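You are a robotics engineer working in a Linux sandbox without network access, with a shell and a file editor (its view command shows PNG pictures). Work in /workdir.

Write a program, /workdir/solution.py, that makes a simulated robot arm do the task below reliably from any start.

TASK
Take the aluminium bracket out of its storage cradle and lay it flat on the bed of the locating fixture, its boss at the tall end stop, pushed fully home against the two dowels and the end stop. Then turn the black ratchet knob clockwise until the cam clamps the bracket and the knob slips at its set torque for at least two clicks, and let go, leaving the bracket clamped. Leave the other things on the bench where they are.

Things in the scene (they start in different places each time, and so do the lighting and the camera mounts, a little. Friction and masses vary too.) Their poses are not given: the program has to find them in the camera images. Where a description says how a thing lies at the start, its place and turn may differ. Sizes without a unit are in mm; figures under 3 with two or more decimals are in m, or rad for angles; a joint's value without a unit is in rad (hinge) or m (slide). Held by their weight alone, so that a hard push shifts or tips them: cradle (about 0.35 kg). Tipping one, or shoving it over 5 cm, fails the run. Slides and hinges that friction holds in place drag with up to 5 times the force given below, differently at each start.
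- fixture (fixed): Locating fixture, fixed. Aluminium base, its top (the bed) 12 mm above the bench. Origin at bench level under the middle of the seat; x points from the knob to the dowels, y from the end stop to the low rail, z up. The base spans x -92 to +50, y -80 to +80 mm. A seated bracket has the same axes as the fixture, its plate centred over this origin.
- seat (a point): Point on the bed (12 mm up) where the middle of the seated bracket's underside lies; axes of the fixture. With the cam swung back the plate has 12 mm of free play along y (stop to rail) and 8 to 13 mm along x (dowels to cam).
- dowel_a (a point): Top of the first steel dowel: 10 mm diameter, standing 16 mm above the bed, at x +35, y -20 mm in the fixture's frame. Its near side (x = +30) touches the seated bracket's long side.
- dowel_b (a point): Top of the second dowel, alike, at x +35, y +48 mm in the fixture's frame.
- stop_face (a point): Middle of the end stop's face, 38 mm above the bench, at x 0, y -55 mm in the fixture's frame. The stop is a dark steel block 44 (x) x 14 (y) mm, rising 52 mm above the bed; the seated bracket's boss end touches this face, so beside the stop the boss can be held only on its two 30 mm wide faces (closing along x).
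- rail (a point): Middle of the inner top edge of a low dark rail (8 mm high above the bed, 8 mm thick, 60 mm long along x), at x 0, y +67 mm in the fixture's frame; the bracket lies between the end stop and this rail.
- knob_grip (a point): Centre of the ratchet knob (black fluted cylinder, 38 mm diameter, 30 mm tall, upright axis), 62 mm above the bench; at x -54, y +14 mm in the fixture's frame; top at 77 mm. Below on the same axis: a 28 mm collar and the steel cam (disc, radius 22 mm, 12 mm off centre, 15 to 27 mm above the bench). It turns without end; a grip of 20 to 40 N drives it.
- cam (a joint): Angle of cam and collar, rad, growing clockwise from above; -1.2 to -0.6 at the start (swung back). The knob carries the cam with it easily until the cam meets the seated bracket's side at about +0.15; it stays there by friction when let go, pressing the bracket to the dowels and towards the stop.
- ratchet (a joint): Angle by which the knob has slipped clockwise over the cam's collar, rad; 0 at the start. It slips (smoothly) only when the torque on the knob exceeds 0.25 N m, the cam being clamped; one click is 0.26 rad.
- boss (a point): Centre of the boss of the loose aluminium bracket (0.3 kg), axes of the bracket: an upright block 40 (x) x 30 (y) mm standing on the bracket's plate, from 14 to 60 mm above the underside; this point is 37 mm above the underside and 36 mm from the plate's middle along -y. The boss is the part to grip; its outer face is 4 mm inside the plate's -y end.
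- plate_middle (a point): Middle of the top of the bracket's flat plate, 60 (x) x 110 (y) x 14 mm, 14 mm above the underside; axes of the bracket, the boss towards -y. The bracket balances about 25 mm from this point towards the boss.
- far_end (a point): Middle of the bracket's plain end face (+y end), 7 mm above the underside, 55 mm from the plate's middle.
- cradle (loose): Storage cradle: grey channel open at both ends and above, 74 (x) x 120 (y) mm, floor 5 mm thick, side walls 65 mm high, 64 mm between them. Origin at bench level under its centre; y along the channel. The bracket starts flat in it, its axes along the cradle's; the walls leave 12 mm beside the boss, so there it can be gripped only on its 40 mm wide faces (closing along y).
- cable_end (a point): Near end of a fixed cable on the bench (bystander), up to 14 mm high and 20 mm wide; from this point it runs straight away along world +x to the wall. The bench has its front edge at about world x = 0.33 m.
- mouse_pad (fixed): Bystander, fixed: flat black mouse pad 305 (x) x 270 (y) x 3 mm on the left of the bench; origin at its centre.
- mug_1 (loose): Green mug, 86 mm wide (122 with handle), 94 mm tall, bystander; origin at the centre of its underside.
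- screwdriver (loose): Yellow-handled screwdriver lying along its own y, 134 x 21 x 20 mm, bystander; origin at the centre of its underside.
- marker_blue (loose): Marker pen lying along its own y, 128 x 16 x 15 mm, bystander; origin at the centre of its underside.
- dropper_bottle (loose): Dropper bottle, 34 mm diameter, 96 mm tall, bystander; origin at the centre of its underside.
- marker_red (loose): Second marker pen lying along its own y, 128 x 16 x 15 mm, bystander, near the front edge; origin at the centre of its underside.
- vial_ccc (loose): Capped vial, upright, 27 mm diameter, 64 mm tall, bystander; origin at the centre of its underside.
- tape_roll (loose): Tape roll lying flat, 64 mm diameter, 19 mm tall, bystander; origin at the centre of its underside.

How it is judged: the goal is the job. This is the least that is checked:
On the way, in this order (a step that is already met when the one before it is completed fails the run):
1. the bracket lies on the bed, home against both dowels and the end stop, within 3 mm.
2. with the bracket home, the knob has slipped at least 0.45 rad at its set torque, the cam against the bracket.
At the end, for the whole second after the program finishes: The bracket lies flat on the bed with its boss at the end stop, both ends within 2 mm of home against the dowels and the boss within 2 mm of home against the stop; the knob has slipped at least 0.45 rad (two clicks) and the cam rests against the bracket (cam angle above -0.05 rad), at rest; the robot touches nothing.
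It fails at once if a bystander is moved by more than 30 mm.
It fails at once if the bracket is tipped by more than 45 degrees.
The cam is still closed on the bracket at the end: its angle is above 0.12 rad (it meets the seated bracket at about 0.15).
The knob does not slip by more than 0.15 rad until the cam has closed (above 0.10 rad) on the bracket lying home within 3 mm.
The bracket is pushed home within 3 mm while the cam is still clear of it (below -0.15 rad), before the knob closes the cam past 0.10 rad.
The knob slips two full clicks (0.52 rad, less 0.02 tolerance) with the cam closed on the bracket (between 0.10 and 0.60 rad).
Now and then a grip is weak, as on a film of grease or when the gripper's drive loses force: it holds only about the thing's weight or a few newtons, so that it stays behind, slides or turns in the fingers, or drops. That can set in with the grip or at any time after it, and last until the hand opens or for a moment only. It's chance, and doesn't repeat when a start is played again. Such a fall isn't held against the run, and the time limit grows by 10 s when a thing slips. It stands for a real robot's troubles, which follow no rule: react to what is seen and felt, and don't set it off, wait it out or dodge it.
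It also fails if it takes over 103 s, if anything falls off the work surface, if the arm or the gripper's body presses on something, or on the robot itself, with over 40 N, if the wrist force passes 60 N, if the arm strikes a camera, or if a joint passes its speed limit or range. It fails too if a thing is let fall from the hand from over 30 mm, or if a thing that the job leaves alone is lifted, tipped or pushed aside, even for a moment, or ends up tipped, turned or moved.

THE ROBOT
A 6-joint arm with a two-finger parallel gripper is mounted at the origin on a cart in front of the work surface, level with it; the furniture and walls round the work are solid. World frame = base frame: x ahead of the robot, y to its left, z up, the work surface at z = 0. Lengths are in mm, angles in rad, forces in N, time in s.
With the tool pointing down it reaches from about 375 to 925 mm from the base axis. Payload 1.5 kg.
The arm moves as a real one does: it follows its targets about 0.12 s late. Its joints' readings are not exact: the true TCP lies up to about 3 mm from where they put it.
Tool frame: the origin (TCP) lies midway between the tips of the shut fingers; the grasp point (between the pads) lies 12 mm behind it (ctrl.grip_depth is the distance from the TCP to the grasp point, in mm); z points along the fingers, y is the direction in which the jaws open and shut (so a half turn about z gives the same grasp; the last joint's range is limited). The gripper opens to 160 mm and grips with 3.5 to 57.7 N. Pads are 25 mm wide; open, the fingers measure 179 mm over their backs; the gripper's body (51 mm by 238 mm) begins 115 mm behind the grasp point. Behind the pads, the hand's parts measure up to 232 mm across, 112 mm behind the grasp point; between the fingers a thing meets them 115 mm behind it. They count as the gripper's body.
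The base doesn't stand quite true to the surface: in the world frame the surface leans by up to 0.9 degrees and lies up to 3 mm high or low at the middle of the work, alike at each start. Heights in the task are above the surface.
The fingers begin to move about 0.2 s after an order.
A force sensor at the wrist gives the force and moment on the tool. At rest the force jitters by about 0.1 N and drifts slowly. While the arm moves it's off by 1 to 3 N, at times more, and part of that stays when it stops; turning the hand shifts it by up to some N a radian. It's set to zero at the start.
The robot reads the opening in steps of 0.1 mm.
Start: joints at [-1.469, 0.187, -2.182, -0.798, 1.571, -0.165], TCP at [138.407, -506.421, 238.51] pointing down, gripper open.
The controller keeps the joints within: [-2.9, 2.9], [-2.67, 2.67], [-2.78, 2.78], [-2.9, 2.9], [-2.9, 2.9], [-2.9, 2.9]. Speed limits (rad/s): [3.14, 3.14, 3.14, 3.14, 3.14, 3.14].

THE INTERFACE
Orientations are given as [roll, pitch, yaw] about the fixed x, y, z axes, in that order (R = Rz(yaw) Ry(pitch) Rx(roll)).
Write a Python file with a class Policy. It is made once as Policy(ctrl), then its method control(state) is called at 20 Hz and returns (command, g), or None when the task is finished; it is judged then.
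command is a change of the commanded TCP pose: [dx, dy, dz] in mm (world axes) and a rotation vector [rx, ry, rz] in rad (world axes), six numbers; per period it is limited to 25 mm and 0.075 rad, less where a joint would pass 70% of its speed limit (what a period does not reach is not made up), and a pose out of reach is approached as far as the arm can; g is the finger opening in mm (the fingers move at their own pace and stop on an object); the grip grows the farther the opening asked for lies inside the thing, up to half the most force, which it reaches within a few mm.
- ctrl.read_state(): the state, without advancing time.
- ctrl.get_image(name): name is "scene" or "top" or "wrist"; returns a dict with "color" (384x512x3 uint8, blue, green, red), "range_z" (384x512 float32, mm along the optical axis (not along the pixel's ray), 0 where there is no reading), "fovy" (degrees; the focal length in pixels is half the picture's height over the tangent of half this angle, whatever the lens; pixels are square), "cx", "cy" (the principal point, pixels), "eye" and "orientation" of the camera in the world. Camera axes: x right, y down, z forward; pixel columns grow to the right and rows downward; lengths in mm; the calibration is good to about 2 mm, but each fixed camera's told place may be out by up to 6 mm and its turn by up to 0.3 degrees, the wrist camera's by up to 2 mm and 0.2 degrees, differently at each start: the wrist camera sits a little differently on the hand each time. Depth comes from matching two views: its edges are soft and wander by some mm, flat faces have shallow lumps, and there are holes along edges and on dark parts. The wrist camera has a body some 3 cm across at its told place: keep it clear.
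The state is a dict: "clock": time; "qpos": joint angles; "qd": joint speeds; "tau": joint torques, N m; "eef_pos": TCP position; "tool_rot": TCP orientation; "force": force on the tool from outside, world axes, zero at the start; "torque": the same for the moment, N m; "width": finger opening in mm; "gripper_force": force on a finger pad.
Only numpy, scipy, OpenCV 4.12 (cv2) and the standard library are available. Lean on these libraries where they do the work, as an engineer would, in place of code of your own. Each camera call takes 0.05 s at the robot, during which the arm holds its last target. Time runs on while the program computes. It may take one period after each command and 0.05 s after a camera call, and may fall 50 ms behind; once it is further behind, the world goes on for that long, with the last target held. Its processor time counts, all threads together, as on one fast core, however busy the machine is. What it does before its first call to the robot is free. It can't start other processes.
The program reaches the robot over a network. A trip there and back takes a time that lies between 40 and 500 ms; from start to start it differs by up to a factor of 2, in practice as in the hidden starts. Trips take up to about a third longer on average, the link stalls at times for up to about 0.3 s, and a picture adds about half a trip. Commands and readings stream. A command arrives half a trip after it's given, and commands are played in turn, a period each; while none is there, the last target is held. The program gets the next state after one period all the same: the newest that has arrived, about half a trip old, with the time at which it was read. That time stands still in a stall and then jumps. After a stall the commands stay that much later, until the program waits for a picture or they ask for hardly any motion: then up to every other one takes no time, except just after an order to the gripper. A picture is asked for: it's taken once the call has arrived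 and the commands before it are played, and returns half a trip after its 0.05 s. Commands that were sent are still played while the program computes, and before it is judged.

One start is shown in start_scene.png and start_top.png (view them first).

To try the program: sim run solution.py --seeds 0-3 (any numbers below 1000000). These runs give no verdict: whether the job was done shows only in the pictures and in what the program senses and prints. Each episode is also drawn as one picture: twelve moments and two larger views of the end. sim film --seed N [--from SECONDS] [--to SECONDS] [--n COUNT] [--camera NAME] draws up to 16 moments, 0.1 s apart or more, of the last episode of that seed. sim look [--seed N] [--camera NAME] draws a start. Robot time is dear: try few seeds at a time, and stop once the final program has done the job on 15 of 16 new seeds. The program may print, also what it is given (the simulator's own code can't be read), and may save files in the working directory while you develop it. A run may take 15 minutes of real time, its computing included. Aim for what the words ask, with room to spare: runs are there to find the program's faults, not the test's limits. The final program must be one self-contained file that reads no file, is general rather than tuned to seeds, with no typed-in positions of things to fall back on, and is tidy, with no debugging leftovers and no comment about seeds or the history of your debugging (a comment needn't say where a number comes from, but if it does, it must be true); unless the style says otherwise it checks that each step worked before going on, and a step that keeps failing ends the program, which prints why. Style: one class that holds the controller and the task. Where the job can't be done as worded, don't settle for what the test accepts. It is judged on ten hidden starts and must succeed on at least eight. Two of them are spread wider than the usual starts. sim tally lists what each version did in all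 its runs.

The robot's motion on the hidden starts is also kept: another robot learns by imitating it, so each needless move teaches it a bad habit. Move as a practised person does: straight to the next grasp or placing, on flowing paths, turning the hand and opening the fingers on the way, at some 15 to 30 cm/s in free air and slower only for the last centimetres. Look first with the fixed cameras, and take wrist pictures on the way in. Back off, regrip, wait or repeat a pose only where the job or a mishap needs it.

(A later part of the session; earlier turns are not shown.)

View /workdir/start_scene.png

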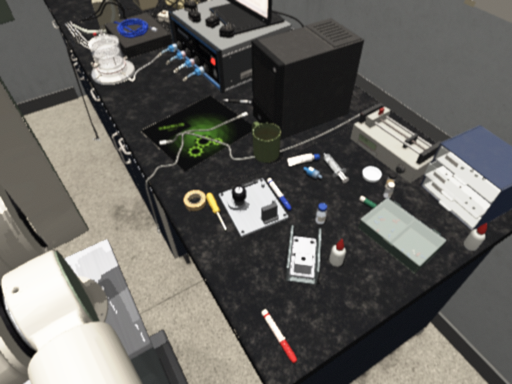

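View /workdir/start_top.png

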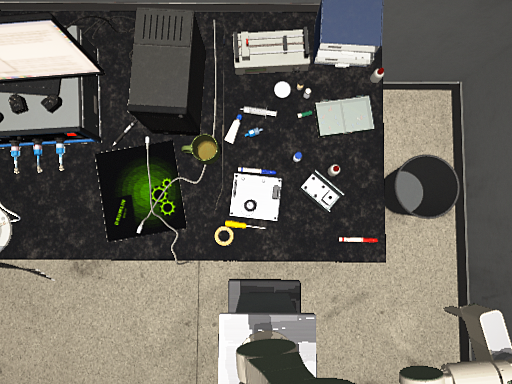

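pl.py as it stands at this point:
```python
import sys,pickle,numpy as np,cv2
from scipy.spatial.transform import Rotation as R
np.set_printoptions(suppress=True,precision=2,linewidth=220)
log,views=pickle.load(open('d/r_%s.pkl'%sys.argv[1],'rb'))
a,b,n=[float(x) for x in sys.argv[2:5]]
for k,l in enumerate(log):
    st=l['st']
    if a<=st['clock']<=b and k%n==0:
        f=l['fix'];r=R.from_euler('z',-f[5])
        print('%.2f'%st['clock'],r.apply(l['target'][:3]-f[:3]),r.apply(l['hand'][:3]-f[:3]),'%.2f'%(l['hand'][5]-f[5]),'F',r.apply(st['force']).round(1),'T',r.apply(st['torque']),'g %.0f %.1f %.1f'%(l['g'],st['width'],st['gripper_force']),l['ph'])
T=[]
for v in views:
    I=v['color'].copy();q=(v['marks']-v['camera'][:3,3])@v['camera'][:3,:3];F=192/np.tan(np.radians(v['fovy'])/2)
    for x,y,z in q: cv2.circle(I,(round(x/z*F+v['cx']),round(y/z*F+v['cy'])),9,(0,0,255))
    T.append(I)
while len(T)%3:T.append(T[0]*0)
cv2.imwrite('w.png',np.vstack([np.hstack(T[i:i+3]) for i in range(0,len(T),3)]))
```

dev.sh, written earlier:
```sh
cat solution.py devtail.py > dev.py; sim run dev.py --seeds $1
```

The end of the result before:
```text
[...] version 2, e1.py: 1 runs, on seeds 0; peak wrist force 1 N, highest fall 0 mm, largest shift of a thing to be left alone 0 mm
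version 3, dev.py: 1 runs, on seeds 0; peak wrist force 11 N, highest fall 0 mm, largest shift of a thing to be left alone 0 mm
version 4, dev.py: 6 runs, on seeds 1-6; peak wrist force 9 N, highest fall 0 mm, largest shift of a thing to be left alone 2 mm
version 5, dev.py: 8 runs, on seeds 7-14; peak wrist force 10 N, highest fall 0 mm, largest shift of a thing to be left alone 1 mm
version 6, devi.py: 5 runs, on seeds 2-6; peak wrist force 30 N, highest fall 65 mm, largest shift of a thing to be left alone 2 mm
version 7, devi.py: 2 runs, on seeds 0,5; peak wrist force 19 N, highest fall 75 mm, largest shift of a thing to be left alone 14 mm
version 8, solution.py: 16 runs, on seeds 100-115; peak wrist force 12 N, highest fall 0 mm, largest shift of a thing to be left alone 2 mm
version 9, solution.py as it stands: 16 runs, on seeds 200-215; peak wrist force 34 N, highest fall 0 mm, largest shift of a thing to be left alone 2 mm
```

```bash
cd /workdir; sim film --seed 200 --from 8 --to 20 --n 16 --camera wrist; cp pics/part_*_200.png w2.png; for s in $(seq 200 215); do sim film --seed $s --from 0 --to 22 --n 2 --camera top; done | awk '{print $2}' > l.txt; python3 - <<'E'
import cv2,numpy as np
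T=[]
for f in open('l.txt').read().split():
    I=cv2.imread(f);h,w=I.shape[:2];a,b=I[:,:w//2],I[:,w//2:]
    d=cv2.addWeighted(cv2.absdiff(a,b),4,a,.25,0)
    T.append(cv2.resize(d[int(h*.27):int(h*.72),int(w*.17):int(w*.4)],(480,360),interpolation=cv2.INTER_CUBIC))
print(I.shape)
cv2.imwrite('w.png',np.vstack([np.hstack(T[k:k+4]) for k in range(0,16,4)]))
E
```

View /workdir/w.png

View /workdir/w2.png

```text
picture: /workdir/pics/part_6_200.png
(450, 1200, 3)
```

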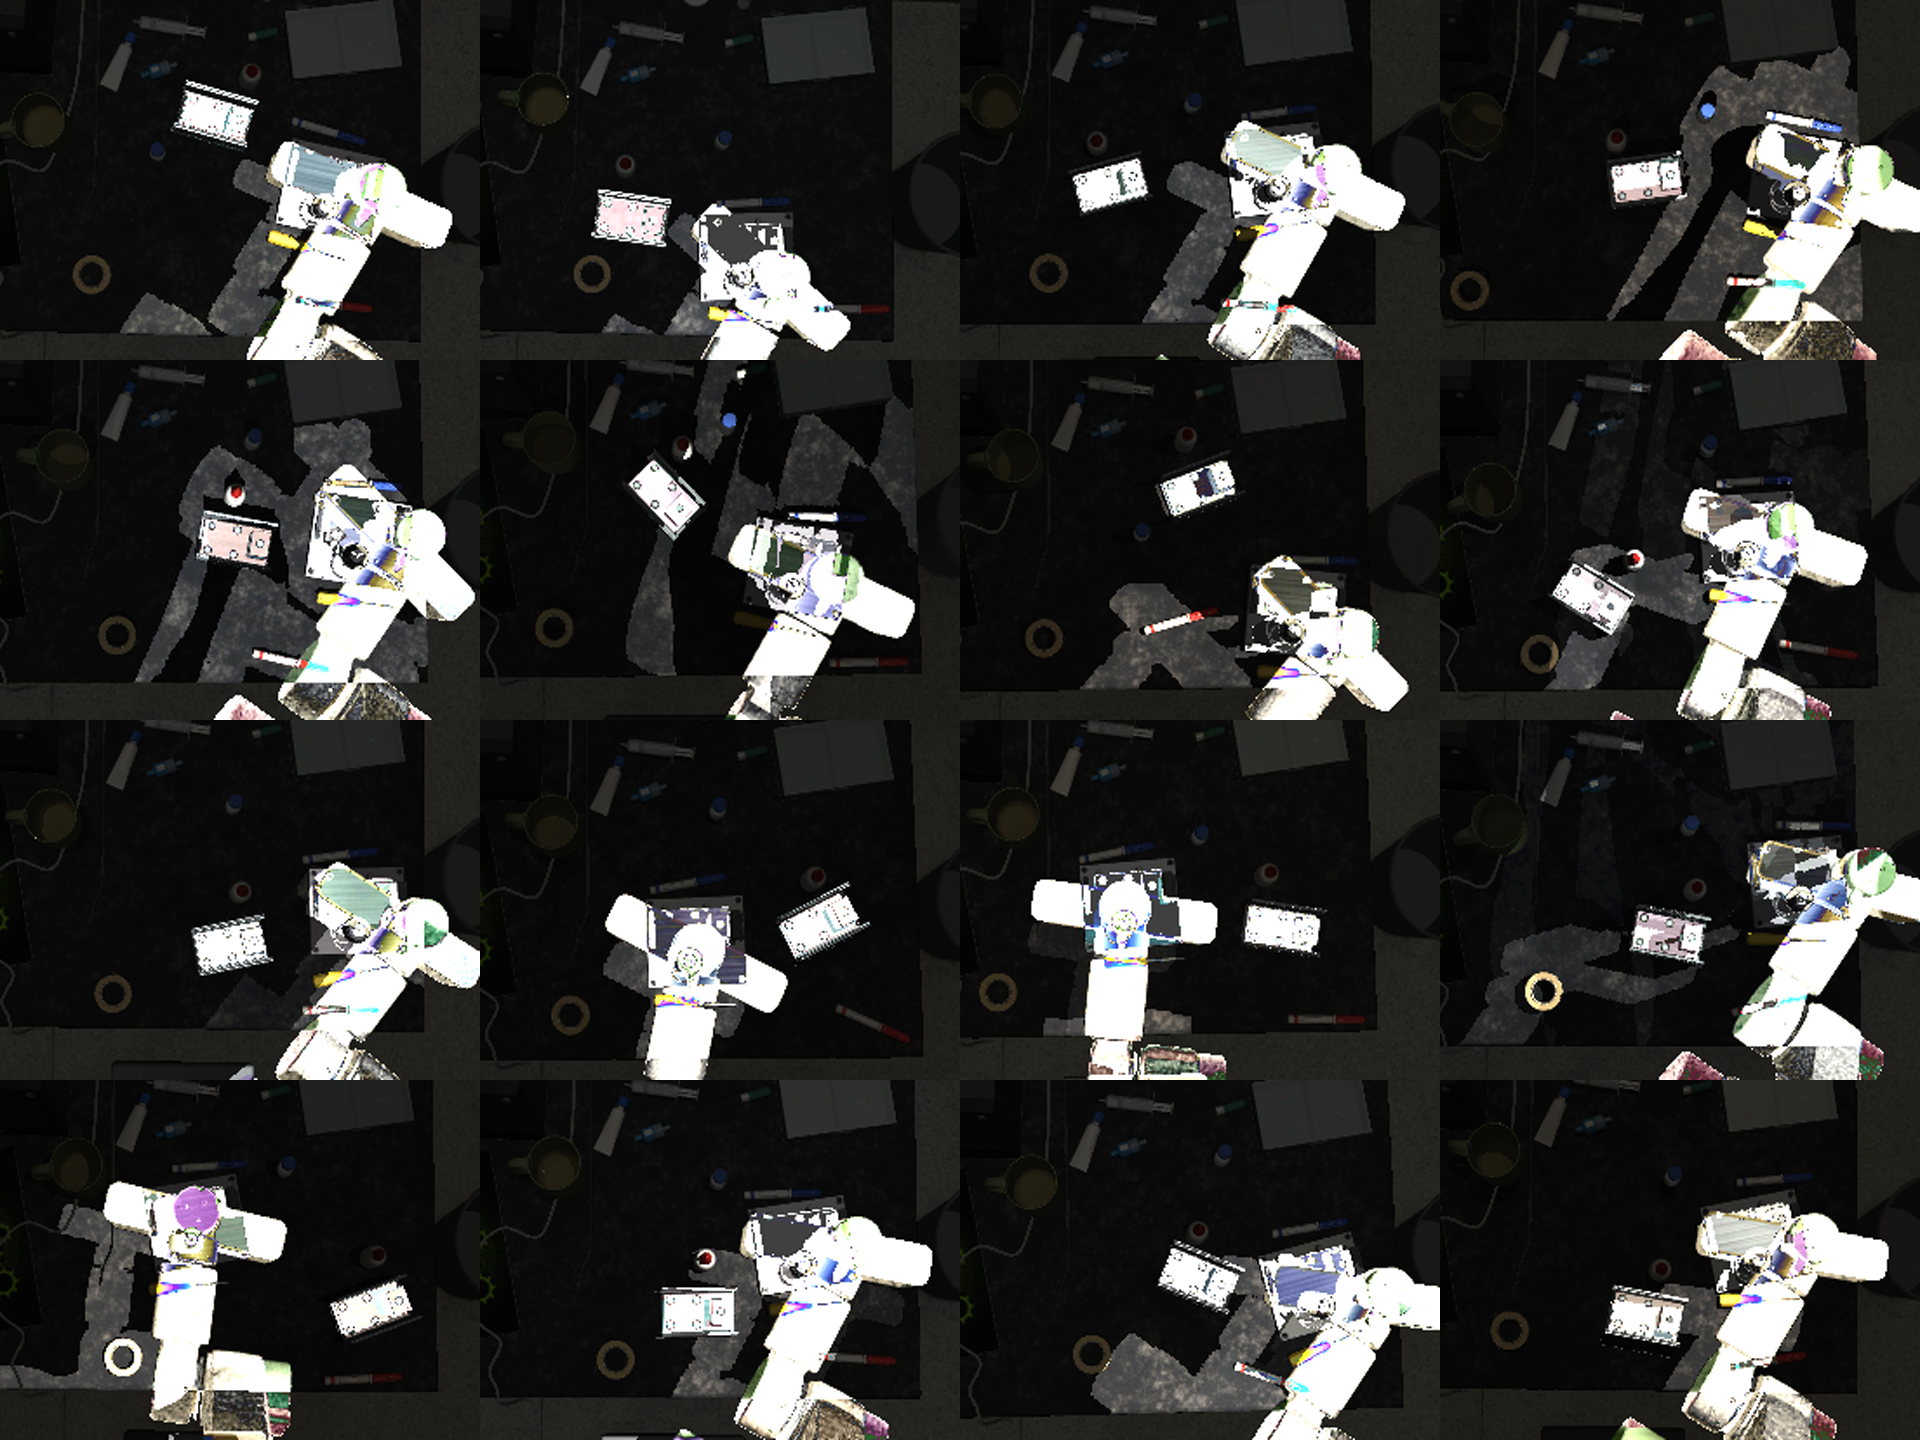

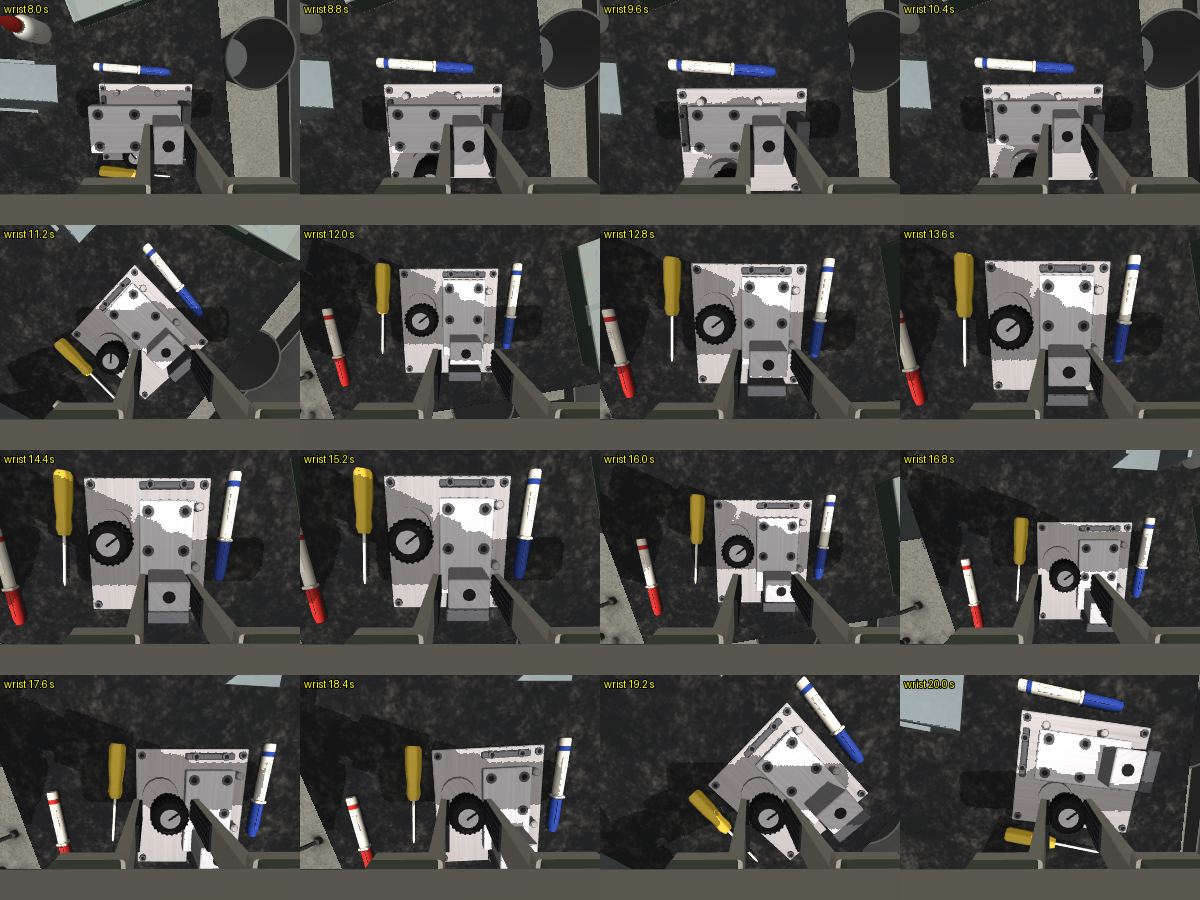

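```bash
cd /workdir; sh dev.sh 200 | tee o.txt; n=$(awk '/ log /{print $2}' o.txt); python3 - $n <<'E'
import sys,pickle,numpy as np,os
log,_=pickle.load(open('d/r_%s.pkl'%sys.argv[1],'rb'))
l=max(log,key=lambda l:np.linalg.norm(l['st']['force']));t=l['st']['clock']
os.system('python3 pl.py %s %f %f 1'%(sys.argv[1],t-.9,t+.5))
E
```

```text
seed 200: ran (23.32 s, 0.32 s of it while the program computed)
  peaks (forces smoothed over 0.04 s; joint_speed as a share of its limit): {'wrist_N': 9.82, 'joint_speed': 0.43}
  printed:
     t=3.9 br [ 53.4  211.74   6.27   0.     0.    -3.55] n 5 
     t=7.8 br [  0.96  10.39 110.36   0.     0.    -0.08] n 5 [-0.69  0.56 -0.14]
     t=12.0 br [-2.19  8.73 12.15  0.    0.    0.18] n 5 
     t=16.6 br [ 0.06  0.02 12.24  0.    0.   -0.03] n 4 
            knob -0.63
            felt 0.90 torque [0.21 0.33]
     t=21.9 br [ 0.13 -0.1  12.32  0.    0.    0.  ] n 5 
            knob 1.12
    Clamped 0.1 mm from home; the knob slipped 0.97 rad (0.90 felt).
    log 672_-51 mount [ 0.8  -0.42  0.  ] cradle [672.   -51.     0.     0.     0.    -0.21]
    weak []
seed 200 drawn, picture: /workdir/pics/film_64_200.png
1 run
19.25 [-53.71  13.97  51.  ] [-53.18  14.04  51.23] 0.74 F [ 5.1 -1.6 -6.2] T [-0.2  -1.19  0.27] g 30 37.3 28.8 clamp/turn_knob/turn_knob/move
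19.31 [-53.69  13.97  51.  ] [-53.19  14.04  51.23] 0.70 F [ 5.3 -1.7 -6.8] T [-0.23 -1.2   0.34] g 30 37.3 28.8 clamp/turn_knob/turn_knob/move
19.36 [-53.67  13.97  51.  ] [-53.18  14.03  51.24] 0.66 F [ 5.8 -1.6 -7.1] T [-0.24 -1.28  0.32] g 30 37.3 28.8 clamp/turn_knob/turn_knob/move
19.41 [-53.65  13.96  51.  ] [-53.17  14.01  51.24] 0.62 F [ 6.3 -1.5 -6.8] T [-0.27 -1.3   0.34] g 30 37.3 28.8 clamp/turn_knob/turn_knob/move
19.46 [-53.63  13.96  51.  ] [-53.15  14.    51.24] 0.57 F [ 5.8 -1.6 -7.5] T [-0.25 -1.24  0.33] g 30 37.3 28.8 clamp/turn_knob/turn_knob/move
19.48 [-53.61  13.96  51.  ] [-53.15  13.99  51.24] 0.55 F [ 5.7 -1.9 -6.8] T [-0.23 -1.24  0.32] g 30 37.3 28.8 clamp/turn_knob/turn_knob/move
19.55 [-53.59  13.95  51.  ] [-53.13  13.98  51.24] 0.50 F [ 5.5 -1.6 -6.9] T [-0.27 -1.26  0.33] g 30 37.3 28.8 clamp/turn_knob/turn_knob/move
19.60 [-53.57  13.95  51.  ] [-53.12  13.96  51.24] 0.46 F [ 5.7 -1.5 -7. ] T [-0.26 -1.26  0.33] g 30 37.3 28.8 clamp/turn_knob/turn_knob/move
19.66 [-53.56  13.95  51.  ] [-53.1   13.95  51.25] 0.41 F [ 5.3 -1.3 -7. ] T [-0.27 -1.26  0.32] g 30 37.3 28.8 clamp/turn_knob/turn_knob/move
19.68 [-53.54  13.94  51.  ] [-53.1   13.94  51.25] 0.39 F [ 5.1 -1.6 -7.4] T [-0.27 -1.28  0.32] g 30 37.3 28.8 clamp/turn_knob/turn_knob/move
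19.75 [-53.53  13.94  51.  ] [-53.09  13.92  51.25] 0.34 F [ 5.1 -2.3 -7.4] T [-0.29 -1.27  0.33] g 30 37.3 28.8 clamp/turn_knob/turn_knob/move
19.80 [-53.51  13.93  51.  ] [-53.07  13.91  51.25] 0.30 F [ 5.4 -2.2 -7.9] T [-0.27 -1.26  0.34] g 30 37.3 28.8 clamp/turn_knob/turn_knob/move
19.86 [-53.49  13.93  51.  ] [-53.06  13.89  51.25] 0.25 F [ 5.4 -2.4 -7.4] T [-0.31 -1.27  0.32] g 30 37.3 28.8 clamp/turn_knob/turn_knob/move
19.90 [-53.47  13.92  51.  ] [-53.05  13.88  51.25] 0.22 F [ 5.5 -2.4 -7.8] T [-0.3  -1.26  0.31] g 30 37.3 28.8 clamp/turn_knob/turn_knob/move
19.95 [-53.45  13.92  51.  ] [-53.04  13.86  51.26] 0.18 F [ 5.2 -1.9 -7.8] T [-0.29 -1.26  0.32] g 30 37.3 28.8 clamp/turn_knob/turn_knob/move
20.00 [-53.44  13.91  51.  ] [-53.04  13.84  51.26] 0.14 F [ 4.9 -2.  -8. ] T [-0.28 -1.27  0.33] g 30 37.3 28.8 clamp/turn_knob/turn_knob/move
20.06 [-53.42  13.91  51.  ] [-53.03  13.83  51.26] 0.09 F [ 4.8 -2.5 -8.2] T [-0.31 -1.27  0.33] g 30 37.3 28.8 clamp/turn_knob/turn_knob/move
20.10 [-53.41  13.9   51.  ] [-53.02  13.81  51.26] 0.05 F [ 4.6 -1.7 -7.9] T [-0.3  -1.26  0.32] g 30 37.3 28.8 clamp/turn_knob/turn_knob/move
20.15 [-53.41  13.9   51.  ] [-53.02  13.79  51.26] 0.01 F [ 5.  -2.2 -8.5] T [-0.3  -1.26  0.32] g 30 37.3 28.8 clamp/turn_knob/turn_knob/wait
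20.19 [-53.41  13.9   51.  ] [-53.01  13.78  51.26] -0.02 F [ 4.8 -2.9 -7.5] T [-0.32 -1.24  0.32] g 30 37.3 28.8 clamp/turn_knob/turn_knob/wait
20.25 [-53.41  13.9   51.  ] [-53.    13.76  51.26] -0.06 F [ 4.9 -2.7 -8. ] T [-0.32 -1.25  0.33] g 30 37.3 28.8 clamp/turn_knob/turn_knob/wait
20.31 [-53.41  13.9   51.  ] [-53.    13.74  51.26] -0.11 F [ 4.8 -2.3 -8.1] T [-0.34 -1.23  0.32] g 53 37.3 28.8 clamp/release/wait
20.36 [-53.41  13.9   51.  ] [-52.99  13.72  51.26] -0.13 F [ 5.1 -2.1 -8.1] T [-0.33 -1.23  0.31] g 53 37.3 28.8 clamp/release/wait
20.38 [-53.41  13.9   51.  ] [-52.99  13.72  51.26] -0.15 F [ 4.9 -2.2 -8.1] T [-0.34 -1.25  0.32] g 53 37.3 28.8 clamp/release/wait
20.46 [-53.41  13.9   51.  ] [-52.99  13.7   51.26] -0.17 F [ 4.5 -1.8 -7.5] T [-0.32 -1.21  0.32] g 53 37.3 28.8 clamp/release/wait
20.49 [-53.41  13.9   51.  ] [-52.98  13.7   51.26] -0.18 F [ 4.8 -2.1 -7.3] T [-0.31 -1.2   0.33] g 53 37.3 28.8 clamp/release/wait
20.56 [-53.41  13.9   51.  ] [-52.98  13.7   51.26] -0.19 F [ 4.8 -2.2 -7.7] T [-0.32 -1.18  0.32] g 53 37.3 28.8 clamp/release/wait
20.60 [-53.41  13.9   51.  ] [-52.98  13.69  51.26] -0.19 F [ 5.  -2.3 -7.8] T [-0.31 -1.17  0.33] g 53 37.3 28.8 clamp/release/wait
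```

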